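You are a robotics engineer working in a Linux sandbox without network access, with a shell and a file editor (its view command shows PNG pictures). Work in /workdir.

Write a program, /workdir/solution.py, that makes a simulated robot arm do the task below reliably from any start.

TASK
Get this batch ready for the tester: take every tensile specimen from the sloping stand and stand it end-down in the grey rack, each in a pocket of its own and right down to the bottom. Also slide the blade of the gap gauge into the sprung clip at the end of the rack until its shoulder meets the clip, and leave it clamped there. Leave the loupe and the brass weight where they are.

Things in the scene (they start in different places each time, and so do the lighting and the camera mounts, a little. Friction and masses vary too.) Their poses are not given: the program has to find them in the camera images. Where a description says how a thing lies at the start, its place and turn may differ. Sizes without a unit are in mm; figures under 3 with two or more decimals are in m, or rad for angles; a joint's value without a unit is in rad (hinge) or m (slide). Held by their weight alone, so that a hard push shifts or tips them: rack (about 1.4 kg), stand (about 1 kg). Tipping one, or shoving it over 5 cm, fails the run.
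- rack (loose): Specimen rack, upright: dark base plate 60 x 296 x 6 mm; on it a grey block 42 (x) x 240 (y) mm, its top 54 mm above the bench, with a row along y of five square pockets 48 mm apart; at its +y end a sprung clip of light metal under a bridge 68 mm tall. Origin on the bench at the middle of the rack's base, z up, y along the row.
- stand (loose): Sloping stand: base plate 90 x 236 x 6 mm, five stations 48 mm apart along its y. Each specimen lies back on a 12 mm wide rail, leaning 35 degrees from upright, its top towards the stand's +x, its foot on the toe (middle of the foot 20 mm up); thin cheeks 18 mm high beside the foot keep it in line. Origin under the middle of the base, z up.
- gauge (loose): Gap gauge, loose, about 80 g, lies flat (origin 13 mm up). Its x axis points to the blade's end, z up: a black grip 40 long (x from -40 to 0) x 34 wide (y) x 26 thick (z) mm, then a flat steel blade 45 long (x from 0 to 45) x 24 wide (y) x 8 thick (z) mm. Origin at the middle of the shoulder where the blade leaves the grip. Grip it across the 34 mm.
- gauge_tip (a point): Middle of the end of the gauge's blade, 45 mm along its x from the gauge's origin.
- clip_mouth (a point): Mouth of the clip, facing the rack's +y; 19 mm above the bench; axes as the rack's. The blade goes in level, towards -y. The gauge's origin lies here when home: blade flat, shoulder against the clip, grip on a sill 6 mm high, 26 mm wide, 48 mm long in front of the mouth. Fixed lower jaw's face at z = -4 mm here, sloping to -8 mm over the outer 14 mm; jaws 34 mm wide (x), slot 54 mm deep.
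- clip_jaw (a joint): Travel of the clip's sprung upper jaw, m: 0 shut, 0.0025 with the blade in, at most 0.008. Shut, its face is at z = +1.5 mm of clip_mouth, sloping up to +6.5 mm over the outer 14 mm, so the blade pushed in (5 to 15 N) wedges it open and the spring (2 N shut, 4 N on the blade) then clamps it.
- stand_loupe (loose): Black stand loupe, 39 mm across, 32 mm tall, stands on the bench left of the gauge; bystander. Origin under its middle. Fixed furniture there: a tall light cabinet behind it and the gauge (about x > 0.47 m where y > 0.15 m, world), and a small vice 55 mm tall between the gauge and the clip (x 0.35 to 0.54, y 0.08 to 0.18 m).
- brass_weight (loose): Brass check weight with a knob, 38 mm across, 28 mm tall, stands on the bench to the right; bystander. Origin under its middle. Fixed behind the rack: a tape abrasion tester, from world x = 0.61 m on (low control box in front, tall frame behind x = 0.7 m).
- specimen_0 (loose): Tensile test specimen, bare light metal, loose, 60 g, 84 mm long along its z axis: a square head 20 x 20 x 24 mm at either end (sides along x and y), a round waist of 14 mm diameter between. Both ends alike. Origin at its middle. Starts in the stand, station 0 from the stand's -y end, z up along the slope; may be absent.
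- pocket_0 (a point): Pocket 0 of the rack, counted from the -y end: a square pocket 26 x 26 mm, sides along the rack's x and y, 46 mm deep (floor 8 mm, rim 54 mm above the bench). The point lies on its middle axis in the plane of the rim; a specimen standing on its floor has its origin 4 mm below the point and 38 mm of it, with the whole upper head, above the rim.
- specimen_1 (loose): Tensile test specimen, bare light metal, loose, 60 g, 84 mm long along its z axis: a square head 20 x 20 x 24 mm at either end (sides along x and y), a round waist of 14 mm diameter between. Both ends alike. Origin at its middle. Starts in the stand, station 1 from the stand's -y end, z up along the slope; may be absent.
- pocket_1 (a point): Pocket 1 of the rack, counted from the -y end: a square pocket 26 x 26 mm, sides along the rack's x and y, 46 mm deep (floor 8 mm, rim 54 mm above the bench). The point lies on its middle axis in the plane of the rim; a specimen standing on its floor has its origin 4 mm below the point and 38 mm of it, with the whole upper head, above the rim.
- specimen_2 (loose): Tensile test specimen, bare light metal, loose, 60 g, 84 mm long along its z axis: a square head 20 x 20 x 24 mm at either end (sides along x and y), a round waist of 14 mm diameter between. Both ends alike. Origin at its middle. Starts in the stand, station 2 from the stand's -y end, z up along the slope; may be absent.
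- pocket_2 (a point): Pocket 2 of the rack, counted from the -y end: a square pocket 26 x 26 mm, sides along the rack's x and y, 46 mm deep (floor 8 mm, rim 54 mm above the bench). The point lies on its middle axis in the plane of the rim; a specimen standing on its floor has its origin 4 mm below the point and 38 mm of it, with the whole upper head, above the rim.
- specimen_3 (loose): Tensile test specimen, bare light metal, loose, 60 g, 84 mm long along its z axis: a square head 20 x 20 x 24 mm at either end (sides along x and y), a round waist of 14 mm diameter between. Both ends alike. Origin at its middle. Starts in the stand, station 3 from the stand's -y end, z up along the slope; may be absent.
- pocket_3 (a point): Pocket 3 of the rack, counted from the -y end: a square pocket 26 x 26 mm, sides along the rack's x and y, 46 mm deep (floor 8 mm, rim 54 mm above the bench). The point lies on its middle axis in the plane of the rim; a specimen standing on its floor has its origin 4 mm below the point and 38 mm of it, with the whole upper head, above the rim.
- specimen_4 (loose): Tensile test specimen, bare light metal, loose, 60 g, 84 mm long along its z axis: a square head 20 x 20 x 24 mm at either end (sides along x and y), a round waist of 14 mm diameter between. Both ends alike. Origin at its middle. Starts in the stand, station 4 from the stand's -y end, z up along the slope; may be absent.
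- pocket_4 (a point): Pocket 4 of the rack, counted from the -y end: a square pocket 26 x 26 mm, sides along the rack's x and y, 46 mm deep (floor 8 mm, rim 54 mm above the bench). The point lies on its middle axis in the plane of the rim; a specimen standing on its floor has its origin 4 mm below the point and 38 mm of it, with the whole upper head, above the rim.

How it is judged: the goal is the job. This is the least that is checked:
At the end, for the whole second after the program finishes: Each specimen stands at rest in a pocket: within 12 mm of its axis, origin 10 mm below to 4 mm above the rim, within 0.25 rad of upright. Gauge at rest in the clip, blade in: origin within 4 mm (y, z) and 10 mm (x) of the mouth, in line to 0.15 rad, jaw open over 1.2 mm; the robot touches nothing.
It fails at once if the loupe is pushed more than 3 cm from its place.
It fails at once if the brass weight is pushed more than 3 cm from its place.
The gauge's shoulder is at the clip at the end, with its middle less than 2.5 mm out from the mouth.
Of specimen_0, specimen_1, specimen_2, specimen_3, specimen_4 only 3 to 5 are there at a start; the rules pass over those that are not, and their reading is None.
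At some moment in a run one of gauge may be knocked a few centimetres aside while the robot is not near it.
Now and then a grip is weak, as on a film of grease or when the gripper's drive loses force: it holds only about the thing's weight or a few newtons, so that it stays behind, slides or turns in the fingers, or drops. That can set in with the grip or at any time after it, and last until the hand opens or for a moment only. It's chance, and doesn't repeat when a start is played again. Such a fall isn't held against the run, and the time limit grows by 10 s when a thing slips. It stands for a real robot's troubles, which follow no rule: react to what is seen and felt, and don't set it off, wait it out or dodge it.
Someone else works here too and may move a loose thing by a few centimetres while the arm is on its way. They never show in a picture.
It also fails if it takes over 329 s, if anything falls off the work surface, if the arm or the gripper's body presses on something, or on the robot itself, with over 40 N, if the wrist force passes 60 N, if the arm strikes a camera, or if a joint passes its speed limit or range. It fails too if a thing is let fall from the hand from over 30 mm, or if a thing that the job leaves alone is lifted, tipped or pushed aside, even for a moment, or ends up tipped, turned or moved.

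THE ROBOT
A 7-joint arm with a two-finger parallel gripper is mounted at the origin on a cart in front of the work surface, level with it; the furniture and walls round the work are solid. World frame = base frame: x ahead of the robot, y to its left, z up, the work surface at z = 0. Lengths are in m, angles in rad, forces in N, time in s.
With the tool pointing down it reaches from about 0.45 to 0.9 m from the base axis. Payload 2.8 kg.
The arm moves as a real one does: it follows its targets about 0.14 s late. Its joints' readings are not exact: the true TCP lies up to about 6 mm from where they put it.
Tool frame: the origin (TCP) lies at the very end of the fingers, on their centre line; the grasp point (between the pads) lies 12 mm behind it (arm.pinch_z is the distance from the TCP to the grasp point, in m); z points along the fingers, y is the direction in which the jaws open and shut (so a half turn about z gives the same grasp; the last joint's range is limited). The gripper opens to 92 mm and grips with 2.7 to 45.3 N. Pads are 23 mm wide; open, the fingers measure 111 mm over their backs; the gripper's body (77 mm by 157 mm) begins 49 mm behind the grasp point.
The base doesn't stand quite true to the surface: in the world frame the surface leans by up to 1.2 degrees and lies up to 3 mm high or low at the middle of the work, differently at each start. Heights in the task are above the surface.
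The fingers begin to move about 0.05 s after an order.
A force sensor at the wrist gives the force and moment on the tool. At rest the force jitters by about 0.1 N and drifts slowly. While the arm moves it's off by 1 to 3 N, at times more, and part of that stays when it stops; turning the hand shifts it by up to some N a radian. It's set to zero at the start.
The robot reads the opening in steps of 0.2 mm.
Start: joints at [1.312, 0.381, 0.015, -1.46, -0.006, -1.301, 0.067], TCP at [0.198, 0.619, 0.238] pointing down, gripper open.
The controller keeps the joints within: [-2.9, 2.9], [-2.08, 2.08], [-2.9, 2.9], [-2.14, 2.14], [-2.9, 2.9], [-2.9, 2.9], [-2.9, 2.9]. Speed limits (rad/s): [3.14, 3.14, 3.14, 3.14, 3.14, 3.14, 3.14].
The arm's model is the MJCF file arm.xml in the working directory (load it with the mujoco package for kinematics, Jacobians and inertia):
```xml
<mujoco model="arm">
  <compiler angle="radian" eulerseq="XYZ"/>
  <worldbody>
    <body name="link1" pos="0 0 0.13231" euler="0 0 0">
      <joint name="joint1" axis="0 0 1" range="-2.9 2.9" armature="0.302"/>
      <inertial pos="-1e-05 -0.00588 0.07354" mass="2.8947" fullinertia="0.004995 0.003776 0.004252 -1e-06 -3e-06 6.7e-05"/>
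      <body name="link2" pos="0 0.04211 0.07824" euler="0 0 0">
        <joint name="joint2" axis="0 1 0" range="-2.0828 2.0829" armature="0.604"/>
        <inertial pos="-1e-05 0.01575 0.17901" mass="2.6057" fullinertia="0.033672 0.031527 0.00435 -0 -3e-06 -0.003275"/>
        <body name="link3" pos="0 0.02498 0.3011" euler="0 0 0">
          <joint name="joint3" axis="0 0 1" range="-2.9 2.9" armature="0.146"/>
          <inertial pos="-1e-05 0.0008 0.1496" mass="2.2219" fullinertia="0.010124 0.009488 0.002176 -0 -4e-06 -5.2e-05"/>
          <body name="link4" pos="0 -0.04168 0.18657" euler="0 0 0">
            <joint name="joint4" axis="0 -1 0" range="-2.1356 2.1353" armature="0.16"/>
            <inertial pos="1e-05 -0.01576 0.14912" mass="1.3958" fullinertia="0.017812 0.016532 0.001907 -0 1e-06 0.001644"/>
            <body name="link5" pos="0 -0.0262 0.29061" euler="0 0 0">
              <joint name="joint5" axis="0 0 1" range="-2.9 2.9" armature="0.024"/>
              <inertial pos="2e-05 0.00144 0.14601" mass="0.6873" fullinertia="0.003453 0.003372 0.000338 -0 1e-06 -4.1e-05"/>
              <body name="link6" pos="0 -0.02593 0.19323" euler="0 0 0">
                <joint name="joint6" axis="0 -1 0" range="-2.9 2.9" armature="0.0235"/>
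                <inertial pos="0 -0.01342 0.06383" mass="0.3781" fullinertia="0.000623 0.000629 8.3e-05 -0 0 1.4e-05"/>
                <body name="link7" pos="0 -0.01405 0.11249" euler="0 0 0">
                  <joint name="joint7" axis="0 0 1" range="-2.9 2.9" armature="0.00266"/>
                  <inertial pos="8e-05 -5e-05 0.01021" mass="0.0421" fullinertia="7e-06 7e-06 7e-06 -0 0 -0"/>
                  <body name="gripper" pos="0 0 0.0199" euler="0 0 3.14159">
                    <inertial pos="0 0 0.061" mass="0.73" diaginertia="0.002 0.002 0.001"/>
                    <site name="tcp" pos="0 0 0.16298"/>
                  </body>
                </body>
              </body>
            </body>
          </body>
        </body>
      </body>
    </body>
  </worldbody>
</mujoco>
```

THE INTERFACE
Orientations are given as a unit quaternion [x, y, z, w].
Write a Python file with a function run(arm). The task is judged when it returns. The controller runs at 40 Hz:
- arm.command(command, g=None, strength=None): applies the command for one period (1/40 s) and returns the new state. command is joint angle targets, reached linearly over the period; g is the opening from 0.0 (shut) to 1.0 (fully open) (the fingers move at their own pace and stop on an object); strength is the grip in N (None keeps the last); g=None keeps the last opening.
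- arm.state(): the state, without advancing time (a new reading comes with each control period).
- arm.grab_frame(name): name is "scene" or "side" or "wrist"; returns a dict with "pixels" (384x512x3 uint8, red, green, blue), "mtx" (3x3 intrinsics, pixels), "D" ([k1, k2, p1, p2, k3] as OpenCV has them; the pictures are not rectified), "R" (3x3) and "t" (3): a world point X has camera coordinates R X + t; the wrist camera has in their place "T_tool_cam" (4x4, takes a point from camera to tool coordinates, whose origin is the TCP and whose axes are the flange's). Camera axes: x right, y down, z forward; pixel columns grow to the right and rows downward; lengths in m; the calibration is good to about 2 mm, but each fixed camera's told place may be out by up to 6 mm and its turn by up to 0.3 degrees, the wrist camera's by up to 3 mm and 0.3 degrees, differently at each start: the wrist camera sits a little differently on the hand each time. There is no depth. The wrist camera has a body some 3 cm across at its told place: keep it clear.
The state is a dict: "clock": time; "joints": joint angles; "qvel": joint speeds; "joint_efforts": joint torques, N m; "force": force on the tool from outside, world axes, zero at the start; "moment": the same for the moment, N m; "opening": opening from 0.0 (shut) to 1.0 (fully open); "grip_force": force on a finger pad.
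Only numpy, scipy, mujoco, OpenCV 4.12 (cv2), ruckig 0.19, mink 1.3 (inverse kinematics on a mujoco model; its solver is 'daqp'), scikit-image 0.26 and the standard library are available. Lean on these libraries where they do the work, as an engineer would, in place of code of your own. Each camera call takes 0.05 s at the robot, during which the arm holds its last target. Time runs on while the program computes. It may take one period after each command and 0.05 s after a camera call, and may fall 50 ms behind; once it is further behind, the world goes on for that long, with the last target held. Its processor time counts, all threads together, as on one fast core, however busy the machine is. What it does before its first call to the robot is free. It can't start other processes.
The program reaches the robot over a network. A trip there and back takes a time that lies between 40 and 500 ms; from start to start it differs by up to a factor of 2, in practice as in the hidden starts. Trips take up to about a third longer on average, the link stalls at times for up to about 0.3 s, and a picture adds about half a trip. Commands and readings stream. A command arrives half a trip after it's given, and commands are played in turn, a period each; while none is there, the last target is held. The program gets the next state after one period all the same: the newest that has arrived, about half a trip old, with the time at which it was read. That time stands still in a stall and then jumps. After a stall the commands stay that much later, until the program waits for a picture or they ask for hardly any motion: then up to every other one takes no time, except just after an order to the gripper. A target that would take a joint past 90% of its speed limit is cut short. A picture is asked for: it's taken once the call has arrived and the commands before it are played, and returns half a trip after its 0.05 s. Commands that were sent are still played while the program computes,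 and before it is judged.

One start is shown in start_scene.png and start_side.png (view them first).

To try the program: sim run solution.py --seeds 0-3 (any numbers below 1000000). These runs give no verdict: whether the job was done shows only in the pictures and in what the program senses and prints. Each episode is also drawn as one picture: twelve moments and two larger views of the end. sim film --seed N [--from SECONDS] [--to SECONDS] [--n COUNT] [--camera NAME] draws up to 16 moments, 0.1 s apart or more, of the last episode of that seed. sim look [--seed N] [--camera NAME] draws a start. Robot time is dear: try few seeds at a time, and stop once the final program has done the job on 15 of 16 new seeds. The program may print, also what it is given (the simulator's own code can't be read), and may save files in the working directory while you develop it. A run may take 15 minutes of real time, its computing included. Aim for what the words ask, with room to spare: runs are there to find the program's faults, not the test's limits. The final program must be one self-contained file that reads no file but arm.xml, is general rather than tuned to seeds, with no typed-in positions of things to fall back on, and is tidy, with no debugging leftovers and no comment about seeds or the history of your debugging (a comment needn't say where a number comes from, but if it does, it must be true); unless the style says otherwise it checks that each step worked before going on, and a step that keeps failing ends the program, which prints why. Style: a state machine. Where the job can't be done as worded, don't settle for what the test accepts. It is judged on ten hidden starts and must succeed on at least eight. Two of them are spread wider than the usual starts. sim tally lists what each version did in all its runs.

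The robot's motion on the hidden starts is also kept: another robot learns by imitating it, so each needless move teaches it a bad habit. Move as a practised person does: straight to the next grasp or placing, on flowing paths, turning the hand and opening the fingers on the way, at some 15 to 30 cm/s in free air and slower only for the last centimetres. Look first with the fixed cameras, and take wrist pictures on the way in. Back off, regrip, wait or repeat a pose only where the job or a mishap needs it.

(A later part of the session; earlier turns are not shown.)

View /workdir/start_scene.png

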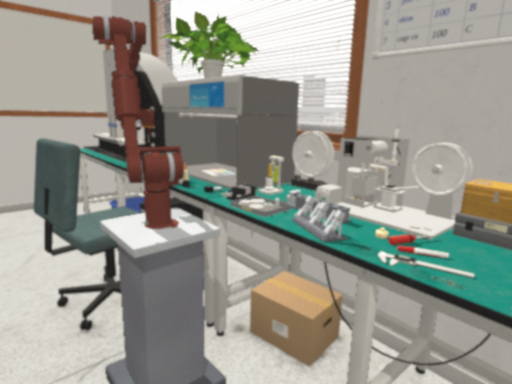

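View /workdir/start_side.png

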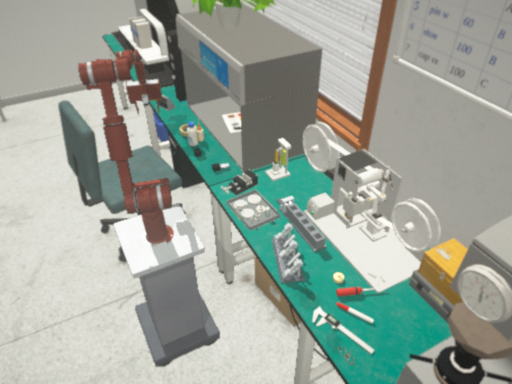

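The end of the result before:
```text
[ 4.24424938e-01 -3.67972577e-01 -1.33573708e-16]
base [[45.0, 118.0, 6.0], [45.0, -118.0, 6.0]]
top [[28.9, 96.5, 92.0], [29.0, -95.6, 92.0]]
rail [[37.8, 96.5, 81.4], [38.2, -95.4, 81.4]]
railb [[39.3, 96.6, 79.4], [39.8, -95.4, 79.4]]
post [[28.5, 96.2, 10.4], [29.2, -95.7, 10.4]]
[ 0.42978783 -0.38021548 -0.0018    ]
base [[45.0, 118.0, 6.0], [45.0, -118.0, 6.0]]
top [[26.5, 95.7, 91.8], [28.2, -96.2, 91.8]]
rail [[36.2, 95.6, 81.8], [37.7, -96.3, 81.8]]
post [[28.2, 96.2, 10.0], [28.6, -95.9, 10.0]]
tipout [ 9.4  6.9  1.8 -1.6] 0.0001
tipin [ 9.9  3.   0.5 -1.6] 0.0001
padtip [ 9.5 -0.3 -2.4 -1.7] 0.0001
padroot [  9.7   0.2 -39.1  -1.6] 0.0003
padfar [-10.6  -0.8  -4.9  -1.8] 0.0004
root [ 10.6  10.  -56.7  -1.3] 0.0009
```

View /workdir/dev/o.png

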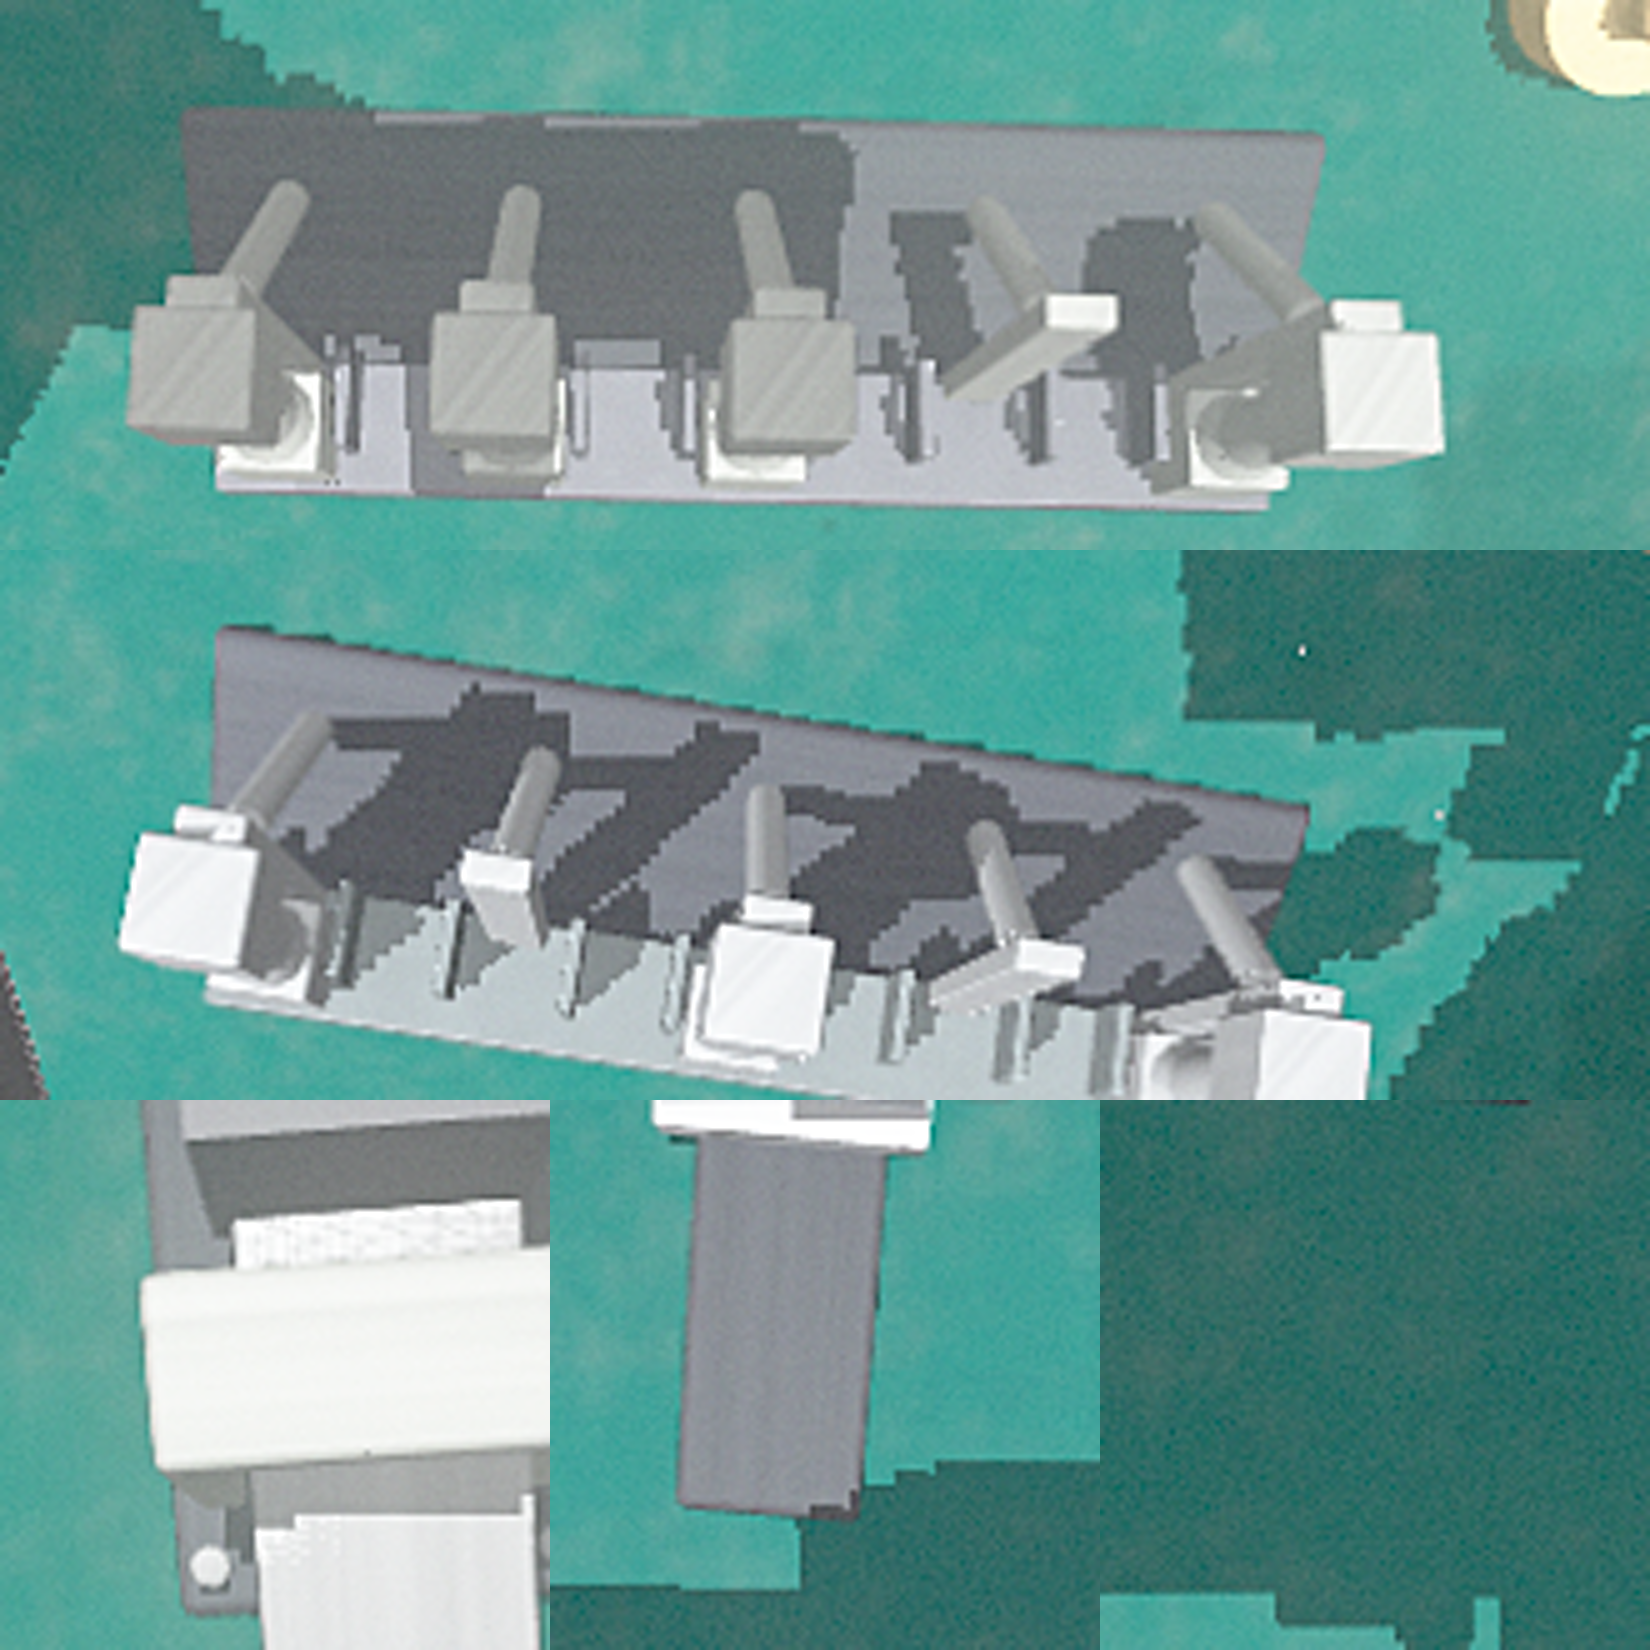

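```bash
cd /workdir; cat > dev/a_geom.py <<'E'
import itertools
from collections import Counter
from dataclasses import dataclass

import cv2
import mink
import mujoco
import numpy as np
from scipy.signal import windows
from scipy.spatial import ConvexHull
from scipy.spatial.transform import Rotation, Slerp

cv2.setNumThreads(1)

MM = 1e-3
UP = np.array([0.0, 0.0, 1.0])


# ---------------------------------------------------------------- poses (4x4 matrices)

def pose(xyz=(0, 0, 0), yaw=0.0, pitch=0.0, roll=0.0):
    T = np.eye(4)
    T[:3, :3] = Rotation.from_euler("ZYX", [yaw, pitch, roll]).as_matrix()
    T[:3, 3] = xyz
    return T


def mm(x=0.0, y=0.0, z=0.0, **angles):
    """A pose whose position is given in millimetres."""
    return pose(np.array([x, y, z]) * MM, **angles)


def inv(T):
    return np.linalg.inv(T)


def apply(T, points):
    return np.asarray(points) @ T[:3, :3].T + T[:3, 3]


def shifted(T, offset):
    """T moved by an offset along the world's axes."""
    return pose(offset) @ T


def at_height(T, z):
    return shifted(T, (z - T[2, 3]) * UP)


def heading(T):
    return np.arctan2(T[1, 0], T[0, 0])


def turn_between(A, B):
    return Rotation.from_matrix(A[:3, :3].T @ B[:3, :3]).magnitude()


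def distance(A, B):
    return np.linalg.norm(A[:3, 3] - B[:3, 3])


def unit(v):
    return v / (np.linalg.norm(v, axis=-1, keepdims=True) + 1e-12)


def grid(x=(0, 0), y=(0, 0), z=(0, 0), step=3 * MM):
    axes = [np.linspace(lo, hi, int(round((hi - lo) / step)) + 1) for lo, hi in (x, y, z)]
    return np.stack(np.meshgrid(*axes, indexing="ij"), -1).reshape(-1, 3)


# ---------------------------------------------------------------- shapes (unions of convex solids)

DARK, GREY, LIGHT = range(3)
EDGE = np.dtype([("point", float, 3), ("along", float, 3), ("normals", float, (2, 3)),
                 ("radius", float), ("creases", bool)])
MAX_FACES = 14


@dataclass
class Shape:
    corners: list        # the corners of each solid
    tones: list          # how bright each solid looks
    planes: np.ndarray   # solids x MAX_FACES x 4, outward
    edges: np.ndarray    # EDGE samples

    def __add__(self, other):
        return Shape(self.corners + other.corners, self.tones + other.tones,
                     np.concatenate([self.planes, other.planes]), np.concatenate([self.edges, other.edges]))

    def at(self, T):
        edges = self.edges.copy()
        edges["point"] = apply(T, edges["point"])
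        edges["along"] = edges["along"] @ T[:3, :3].T
        edges["normals"] = edges["normals"] @ T[:3, :3].T
        return Shape([apply(T, c) for c in self.corners], self.tones, self.planes @ inv(T), edges)

    def plain(self):
        """The same solids with no edges to look for."""
        return Shape(self.corners, self.tones, self.planes, self.edges[:0])

    def clearance(self, points):
        """Lower bound of each point's distance from the shape; negative inside."""
        return (self.planes[..., :3] @ points.T + self.planes[..., 3:]).max(1).min(0)

    def hides(self, points, margin):
        """Which points the shape, grown by the margin, hides from an eye at the origin."""
        rate = self.planes[..., :3] @ points.T
        rate[np.abs(rate) < 1e-9] = 1e-9
        crossing = (margin - self.planes[..., 3:]) / rate
        enter = np.where(rate < 0, crossing, 0).max(1).clip(0)
        leave = np.where(rate > 0, crossing, 1).min(1).clip(None, 1)
        return (enter < leave).any(0)


NOTHING = Shape([], [], np.zeros((0, MAX_FACES, 4)), np.zeros(0, EDGE))


def edge_samples(a, b, normals, radius=0.0, creases=True, spacing=3 * MM):
    length = np.linalg.norm(b - a)
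    count = max(1, int(length / spacing))
    samples = np.zeros(count, EDGE)
    samples["point"] = a + (b - a) * ((np.arange(count) + 1) / (count + 1))[:, None]
    samples["along"], samples["normals"] = (b - a) / length, normals
    samples["radius"], samples["creases"] = radius, creases
    return samples


def solid(corners_mm, tone=GREY, radius=0.0, creases=True, spacing=3.0):
    """Convex solid. Its edges are rounded to the radius; without creases only its outline shows."""
    corners = np.array(corners_mm, float) * MM
    hull = ConvexHull(corners)
    edges = []
    for i, neighbours in enumerate(hull.neighbors):
        for k, j in enumerate(neighbours):
            normals = hull.equations[[i, j], :3]
            if i < j and normals[0] @ normals[1] < 0.99:
                a, b = corners[np.delete(hull.simplices[i], k)]
                edges.append(edge_samples(a, b, normals, radius * MM, creases, spacing * MM))
    planes = np.unique(hull.equations.round(7) + 0.0, axis=0)
    return Shape([corners], [tone], np.resize(planes, (1, MAX_FACES, 4)), np.concatenate(edges))


def box(x, y, z, tone=GREY, radius=0.5, **kwargs):
    return solid(list(itertools.product(x, y, z)), tone, radius, **kwargs)


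def rod(diameter, z, tone=LIGHT):
    ring = np.exp(2j * np.pi * np.arange(12) / 12) * diameter / 2 * 1.015
    return solid([(p.real, p.imag, h) for p in ring for h in z], tone, creases=False)


def square_hole(half_mm):
    """The rim of a square opening in a face that looks along z."""
    corners = np.array([(1, 1, 0), (-1, 1, 0), (-1, -1, 0), (1, -1, 0)]) * half_mm * MM
    rim = [edge_samples(a, b, [UP, UP]) for a, b in zip(corners, np.roll(corners, 1, 0))]
    return Shape([], [], NOTHING.planes, np.concatenate(rim))


def union(shapes):
    return sum(shapes, NOTHING)


E
cat > dev/b_models.py <<'E'
# ---------------------------------------------------------------- the things (sizes in mm)

LEAN = np.radians(35)
POCKETS = [mm(0, -120 + 48 * i, 50) for i in range(5)]      # a specimen standing in each pocket
STATIONS = [mm(-22, -96 + 48 * i, 20, pitch=LEAN) @ mm(z=42) for i in range(5)]
HOME = mm(0, 158, 19, yaw=-np.pi / 2)                       # the gauge, right in the clip

SPECIMEN = (box((-10, 10), (-10, 10), (18, 42), LIGHT, 0.8, spacing=2)
            + box((-10, 10), (-10, 10), (-42, -18), LIGHT, 0.8, spacing=2) + rod(14, (-18, 18)))

GAUGE = (box((-40, 0), (-17, 17), (-13, 13), DARK, 1.5, spacing=2)
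         + box((0, 45), (-12, 12), (-4, 4), LIGHT, 0.6, spacing=2))

RACK = union([
    box((-30, 30), (-148, 148), (0, 6), spacing=5),
    box((-21, 21), (-144, 96), (6, 54), radius=0, spacing=4),
    box((-13, 13), (158, 206), (0, 6), spacing=2),              # sill
    box((-17, 17), (104, 158), (6, 12), LIGHT),                 # lower jaw
    box((-17, 17), (104, 158), (25, 30), LIGHT),                # upper jaw
    box((-26, 26), (112, 132), (62, 68), LIGHT, 1, spacing=2),  # bridge
    box((-26, -20), (112, 132), (6, 62), LIGHT).plain(),
    box((20, 26), (112, 132), (6, 62), LIGHT).plain(),
    *[square_hole(13.5).at(p @ mm(z=4)) for p in POCKETS]])

STAND = union([
    box((-45, 45), (-118, 118), (0, 6), spacing=4),
    box((-14, 14), (-116, 116), (-48, -42)).at(STATIONS[2]).plain(),    # toe
    *[box((10, 16), (-6, 6), (-42, 40), LIGHT).at(s) for s in STATIONS],
    *[rod(8, (6, 62)).at(mm(27, s[1, 3] / MM)) for s in STATIONS]])

FINGER = (solid([(x, y, z) for x in (-10, 10) for y, z in ((3, 0), (6.5, 0), (3, -56), (11, -56))])
          + box((-10, 10), (0, 3), (-39, -2)))
HAND_BODY = box((-38.5, 38.5), (-78.5, 78.5), (-163, -60.5), spacing=12).plain()


def fingers(gap):
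    """Both fingers in the tool frame, the pads this far apart."""
    one = FINGER.at(pose((0, gap / 2, 0)))
    return one + one.at(pose(yaw=np.pi))


E
cat > dev/c_vision.py <<'E'
# ---------------------------------------------------------------- finding shapes in pictures

DIRECTIONS = 8
BENCH, TONES = DIRECTIONS, DIRECTIONS + 1      # layers of Picture.evidence after the edge directions


@dataclass
class Fit:
    pose: np.ndarray
    support: float       # share of the shape's visible edges that the picture shows
    seen: int            # number of visible edge samples

    def good(self, support=0.5, seen=20):
        return self.support >= support and self.seen >= seen


class Picture:
    """An undistorted frame, with the camera's pose and whatever is known to block its view."""

    def __init__(self, frame, camera, blockers=NOTHING, shrink=1):
        self.K = np.asarray(frame["mtx"], float)
        self.camera, self.blockers, self.shrink = camera, blockers, shrink
        rgb = cv2.undistort(frame["pixels"], self.K, np.asarray(frame["D"])).astype(np.float32)
        self.height, self.width = rgb.shape[:2]
        self.channels = np.dstack([rgb.mean(2), rgb[..., 1] - rgb[..., 0]])     # brightness, greenness
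        self._evidence = None

    def project(self, points):
        """Pixels of points in camera coordinates."""
        return points[..., :2] / points[..., 2:].clip(1e-3) * self.K[0, 0] + self.K[:2, 2]

    def inside(self, pixels, border=4):
        return ((pixels > border) & (pixels < np.array([self.width, self.height]) - 1 - border)).all(-1)

    @property
    def evidence(self):
        """Layers between 0 and 1: edges by direction, bare bench, and dark, any and light things."""
        if self._evidence is None:
            small = cv2.resize(self.channels, None, fx=1 / self.shrink, fy=1 / self.shrink,
                               interpolation=cv2.INTER_AREA)
            light = small[..., 0]
            scale = 8 * (cv2.blur(light, (3, 3)) + 25)[..., None]
            dx, dy = (cv2.Sobel(small, cv2.CV_32F, *order) / scale for order in ((1, 0), (0, 1)))
            xx, xy, yy = ((a * b)[..., 0] + (a * b)[..., 1] for a, b in ((dx, dx), (dx, dy), (dy, dy)))
            slopes = []
            for angle in np.arange(DIRECTIONS) * np.pi / DIRECTIONS:
                c, s = np.float32([np.cos(angle), np.sin(angle)])
                slopes.append(np.sqrt(np.abs(c * c * xx + 2 * c * s * xy + s * s * yy)))
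            layers = []
            for k, slope in enumerate(slopes):
                edge = (slope - 1.5 * slopes[k - DIRECTIONS // 2] - 0.01).clip(0)
                layers.append(cv2.GaussianBlur(edge / (edge + 0.05), (0, 0), 0.8))
            green = ((small[..., 1] / (light + 10) - 0.15) / 0.3).clip(0, 1)
            level = np.median(light[green > 0.9]) if (green > 0.9).any() else light.mean()
            bright = ((light / level - 0.7) / 0.7).clip(0, 1)
            layers += [green, (1 - green) * (1 - bright), 1 - green, (1 - green) * (0.3 + 0.7 * bright)]
            self._evidence = np.pad(np.stack(layers), ((0, 0), (1, 1), (1, 1)), constant_values=0.3)
        return self._evidence

    def visible_edges(self, shape, T):
        """The shape's visible edge samples in camera coordinates, their image normals, and
        which of them are part of a solid's outline."""
        local = shape.at(inv(self.camera) @ T)
        edges = local.edges
        facing = np.einsum("nkj,nj->nk", edges["normals"], edges["point"]) < 0
        outline = facing[:, 0] != facing[:, 1]
        keep = (outline | facing.all(1) & edges["creases"]) & self.inside(self.project(edges["point"]))
        edges, outline = edges[keep], outline[keep]
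        blockers = self.blockers.at(inv(self.camera))
        keep = ~(local.hides(edges["point"], -0.3 * MM) | blockers.hides(edges["point"], 0.5 * MM))
        edges, outline = edges[keep], outline[keep]
        outward = edges["normals"].sum(1)
        across = unit(np.cross(edges["point"], edges["along"]))
        across *= np.where((across * outward).sum(1) < 0, -1, 1)[:, None]
        bulge = np.where(outline[:, None], across, unit(outward))
        points = edges["point"] + edges["radius"][:, None] * (bulge - outward)
        return points, unit(across[:, :2]), outline

    def probes(self, shape, T, count):
        """Points in camera coordinates, each with the evidence layer it should light up and a weight."""
        points, normals, outline = self.visible_edges(shape, T)
        direction = np.round(np.arctan2(normals[:, 1], normals[:, 0]) / np.pi * DIRECTIONS).astype(int)
        pixels, step = self.project(points), 1.5 * self.shrink
        tone = np.full((self.height, self.width), 255, np.uint8)
        solids = [apply(inv(self.camera) @ T, c) for c in shape.corners]
        for i in np.argsort([c[:, 2].max() for c in [apply(self.camera, s) for s in solids]]):
            hull = cv2.convexHull(np.round(self.project(solids[i]) * 8).astype(np.int32))
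            cv2.fillConvexPoly(tone, hull, shape.tones[i], shift=3)
        found = [(points, direction % DIRECTIONS, np.where(outline, 1.0, 0.6))]
        for side in (step, -step):
            u, v = np.round(pixels + side * normals).astype(int).T
            beside = points + side * np.c_[normals, np.zeros(len(normals))] * points[:, 2:] / self.K[0, 0]
            layer = np.where(tone[v, u] == 255, BENCH, TONES + tone[v, u].astype(int))
            found.append((beside, layer, np.where(layer == BENCH, 0.4, 0.3)))
        stride = max(1, 3 * len(points) // count)
        return [np.concatenate([part[k][::stride] for part in found]) for k in range(3)]

    def scores(self, shape, T, offsets, count=240):
        """How well the picture agrees with the shape at T moved by each of the world offsets."""
        points, layer, weight = self.probes(shape, T, count)
        if len(points) < 24:
            return np.zeros(len(offsets))
        K = np.diag([1 / self.shrink, 1 / self.shrink, 1]) @ self.K
        K[:2, 2] += 1 + 0.5 / self.shrink
        a, b = np.float32(K @ points.T), np.float32(K @ (offsets @ self.camera[:3, :3]).T)
        depth = a[2] + b[2][:, None]
        _, rows, columns = self.evidence.shape
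        u = ((a[0] + b[0][:, None]) / depth).clip(0, columns - 1).astype(np.int32)
        v = ((a[1] + b[1][:, None]) / depth).clip(0, rows - 1).astype(np.int32)
        index = (layer.astype(np.int32) * rows + v) * columns + u
        return self.evidence.take(index) @ np.float32(weight / weight.sum())

    def search(self, shape, poses, offsets, keep=1, count=240):
        """The best few (score, pose) over the poses and offsets, at most one for each pose."""
        best = []
        for T in poses:
            scores = self.scores(shape, T, offsets, count)
            best.append((scores.max(), shifted(T, offsets[scores.argmax()])))
        return sorted(best, key=lambda item: -item[0])[:keep]

    def match(self, points, normals, reach):
        """For each sample, how far along its normal the nearest clear edge lies, and its contrast."""
        steps = np.arange(-reach - 1, reach + 1.1, 0.5)
        where = np.float32(self.project(points)[:, None] + steps[:, None] * normals[:, None])
        profile = cv2.remap(self.channels, where, None, cv2.INTER_LINEAR, borderMode=cv2.BORDER_REPLICATE)
        slope = np.linalg.norm(profile[:, 2:] - profile[:, :-2], axis=2)
        before, middle, after = slope[:, :-2], slope[:, 1:-1], slope[:, 2:]
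        contrast = middle / (profile[:, 2:-2, 0] + 25) * ((middle >= before) & (middle > after))
        merit = contrast / (contrast + 0.15) * np.exp(-0.5 * (steps[2:-2] / reach) ** 2)
        pick = np.arange(len(points)), merit.argmax(1)
        curve = np.minimum(before[pick] - 2 * middle[pick] + after[pick], -1e-6)
        return steps[2:-2][pick[1]] + (0.25 * (before[pick] - after[pick]) / curve).clip(-0.3, 0.3), contrast[pick]

    def refine(self, shape, T, spread, prior=None, reaches=(5, 4, 3, 2, 2)):
        """Fit the shape's edges to the picture, starting from T. The spread says how far the pose may
        be from the prior along (m) and about (rad) the shape's own axes."""
        prior = T if prior is None else prior
        for reach in reaches:
            points, normals, outline = self.visible_edges(shape, T)
            if len(points) < 8:
                return Fit(T, 0.0, len(points))
            offset, contrast = self.match(points, normals, reach)
            to_camera = inv(self.camera) @ T
            gradient = np.c_[normals, -(normals * points[:, :2]).sum(1) / points[:, 2]]
            gradient = gradient * self.K[0, 0] / points[:, 2:] @ to_camera[:3, :3]
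            J = np.c_[gradient, np.cross(apply(inv(to_camera), points), gradient)]
            error = inv(T) @ prior
            error = np.r_[error[:3, 3], Rotation.from_matrix(error[:3, :3]).as_rotvec()]
            trust = (contrast / (contrast + 0.1)) ** 2 * np.where(outline, 1.0, 0.4)
            step = np.zeros(6)
            for _ in range(4):
                weight = trust / (1 + ((offset - J @ step) / (0.3 * reach)) ** 2)
                step = np.linalg.solve(J.T * weight @ J + np.diag(spread ** -2.0),
                                       J.T * weight @ offset + error / spread ** 2)
            change = pose(step[:3])
            change[:3, :3] = Rotation.from_rotvec(step[3:]).as_matrix()
            T = T @ change
        shown = (np.abs(offset - J @ step) < 1.0) & (contrast > 0.06)
        return Fit(T, np.average(shown, weights=np.where(outline, 1.0, 0.4)), len(points))


E
cat > dev/mk.sh <<'E'
cd /workdir; cat dev/[a-h]_*.py > solution.py
E
sh dev/mk.sh
cat > dev/u.py <<'E'
import sys; sys.path[:0]=['/workdir','/workdir/dev']
from solution import *
import pickle,glob,time,p1
np.set_printoptions(precision=2,suppress=True,linewidth=170)
def fixed(c):
    T=np.eye(4);T[:3,:3]=c['R'];T[:3,3]=c['t'];return Picture(c,inv(T))
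def draw(pic,c,items,s=3,gamma=.75):
    im=cv2.resize((255*(cv2.undistort(c['pixels'],c['mtx'],c['D'])[...,::-1]/255)**gamma).astype('u1'),None,fx=s,fy=s,interpolation=cv2.INTER_CUBIC)
    for sh,T in items:
        P,n,o=pic.visible_edges(sh,T)
        for p,k in zip(pic.project(P),o): cv2.circle(im,tuple(int(round(v)) for v in (p+.5)*s-.5),1,(0,0,255) if k else (0,255,255),-1)
    return im
def show(T): return np.r_[T[:3,3]*1e3,Rotation.from_matrix(T[:3,:3]).as_euler('ZYX',degrees=True)]
def tile(ims,n):
    ims=list(ims); ims+=[ims[0]*0]*(-len(ims)%n); return np.vstack([np.hstack(ims[i:i+n]) for i in range(0,len(ims),n)])
E
cat > dev/t1.py <<'E'
from u import *
F=[pickle.load(open(f,'rb'))[0][1][1] for f in sorted(glob.glob('dev/d/p1*'))]+[pickle.load(open(f,'rb'))[1]['side'] for f in sorted(glob.glob('dev/d/p0*'))]
ims=[];R=[]
FULL=STAND+union(SPECIMEN.at(s) for s in STATIONS)
for c in F:
    t=time.time(); pic=fixed(c); it=[]
    for sh,z,yaws,y0,ys in((RACK,0,np.arange(-.4,.41,.1),-.15,.35),(FULL,0,np.arange(-.5,.51,.1),-.25,.35),(GAUGE,.013,np.arange(-3.1,3.1,.26),.3,.25)):
        g=grid((-.16,.16),(-ys,ys),step=.006)
        b=pic.search(sh,[pose((.48,y0,z),y) for y in yaws],g,keep=3,count=150)
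        s=pic.scores(sh,pose((.48,y0,z),heading(b[0][1])),g,150); far=np.linalg.norm(g+[.48,y0,z]-b[0][1][:3,3],axis=1)>.03
        f=pic.refine(sh,b[0][1],np.array([.01,.01,1e-4,1e-3,1e-3,.1]),reaches=(2,2,2)); it.append((sh,f.pose))
        print(show(f.pose)[[0,1,3]],'%.2f %.2f %.2f'%(b[0][0],s[far].max(),f.support),end=' | ')
    print('%.2f'%(time.time()-t)); ims.append(draw(pic,c,it,3)[400:900,560:1060]); R.append([T for _,T in it])
pickle.dump(R[:3],open('dev/d/coarse.pk','wb'))
cv2.imwrite('dev/o.png',tile(ims[:12],4))
E
export OMP_NUM_THREADS=1; python dev/t1.py
```

View /workdir/dev/o.png

```text
[ 555.08 -191.21    3.98] 0.62 0.53 0.73 | [ 429.26 -372.08   -1.03] 0.58 0.48 0.75 | [377.03 309.91   1.12] 0.63 0.44 0.92 | 0.45
[ 549.47 -251.64   -4.61] 0.65 0.52 0.87 | [ 426.82 -376.44   -1.32] 0.60 0.47 0.75 | [410.93 316.78  15.97] 0.64 0.42 0.91 | 0.43
[ 546.55 -300.78   -3.92] 0.66 0.56 0.91 | [ 419.93 -324.21   -9.74] 0.54 0.50 0.64 | [425.23 403.97  17.34] 0.63 0.43 0.88 | 0.44
[ 551.2  -234.5     0.62] 0.66 0.53 0.84 | [ 409.71 -349.18   -7.65] 0.54 0.48 0.75 | [411.16 315.91 -12.94] 0.65 0.47 0.99 | 0.47
[ 564.82 -225.07   -1.42] 0.65 0.54 0.81 | [ 424.01 -373.73   -3.84] 0.58 0.49 0.75 | [415.64 374.66 -13.49] 0.68 0.49 0.94 | 0.48
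[ 559.6  -217.06   -3.75] 0.63 0.51 0.85 | [ 402.52 -402.65  -10.08] 0.55 0.47 0.72 | [411.88 394.84 -17.82] 0.64 0.46 0.98 | 0.38
[ 558.48 -192.98   -2.33] 0.65 0.56 0.91 | [ 397.21 -347.91   -8.68] 0.58 0.50 0.78 | [384.94 280.66 -26.15] 0.65 0.45 0.97 | 0.41
[ 545.27 -298.81   -2.76] 0.62 0.53 0.89 | [ 422.38 -383.93    0.69] 0.55 0.47 0.72 | [435.33 297.94   2.16] 0.61 0.44 0.93 | 0.40
[ 550.87 -194.54    2.57] 0.62 0.51 0.84 | [ 407.95 -324.26   -3.55] 0.53 0.47 0.73 | [433.85 232.27 -14.66] 0.67 0.48 0.97 | 0.43
[ 552.44 -228.22    2.33] 0.62 0.51 0.73 | [ 392.59 -289.55   11.21] 0.55 0.49 0.73 | [388.65 377.98  -7.37] 0.65 0.47 0.97 | 0.41
[ 558.19 -266.83   -3.4 ] 0.59 0.46 0.73 | [ 439.02 -415.63   -3.99] 0.56 0.45 0.70 | [392.05 274.15 -28.68] 0.66 0.45 0.93 | 0.39
[ 560.87 -222.92   -2.64] 0.56 0.47 0.76 | [ 431.57 -349.48  -10.58] 0.55 0.49 0.66 | [385.85 334.57   9.86] 0.62 0.39 0.90 | 0.39
[ 543.98 -178.28   -2.34] 0.66 0.55 0.92 | [ 398.56 -332.64   -6.53] 0.60 0.52 0.77 | [364.5  315.65  25.36] 0.62 0.41 0.91 | 0.44
[ 558.98 -229.09    3.92] 0.60 0.51 0.78 | [ 441.29 -397.31   -5.85] 0.59 0.51 0.82 | [417.04 321.7   26.82] 0.61 0.41 0.91 | 0.37
[ 547.51 -239.1    -2.53] 0.62 0.54 0.89 | [ 426.75 -354.46    4.3 ] 0.55 0.46 0.71 | [390.29 258.25   2.66] 0.63 0.45 0.94 | 0.38
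```

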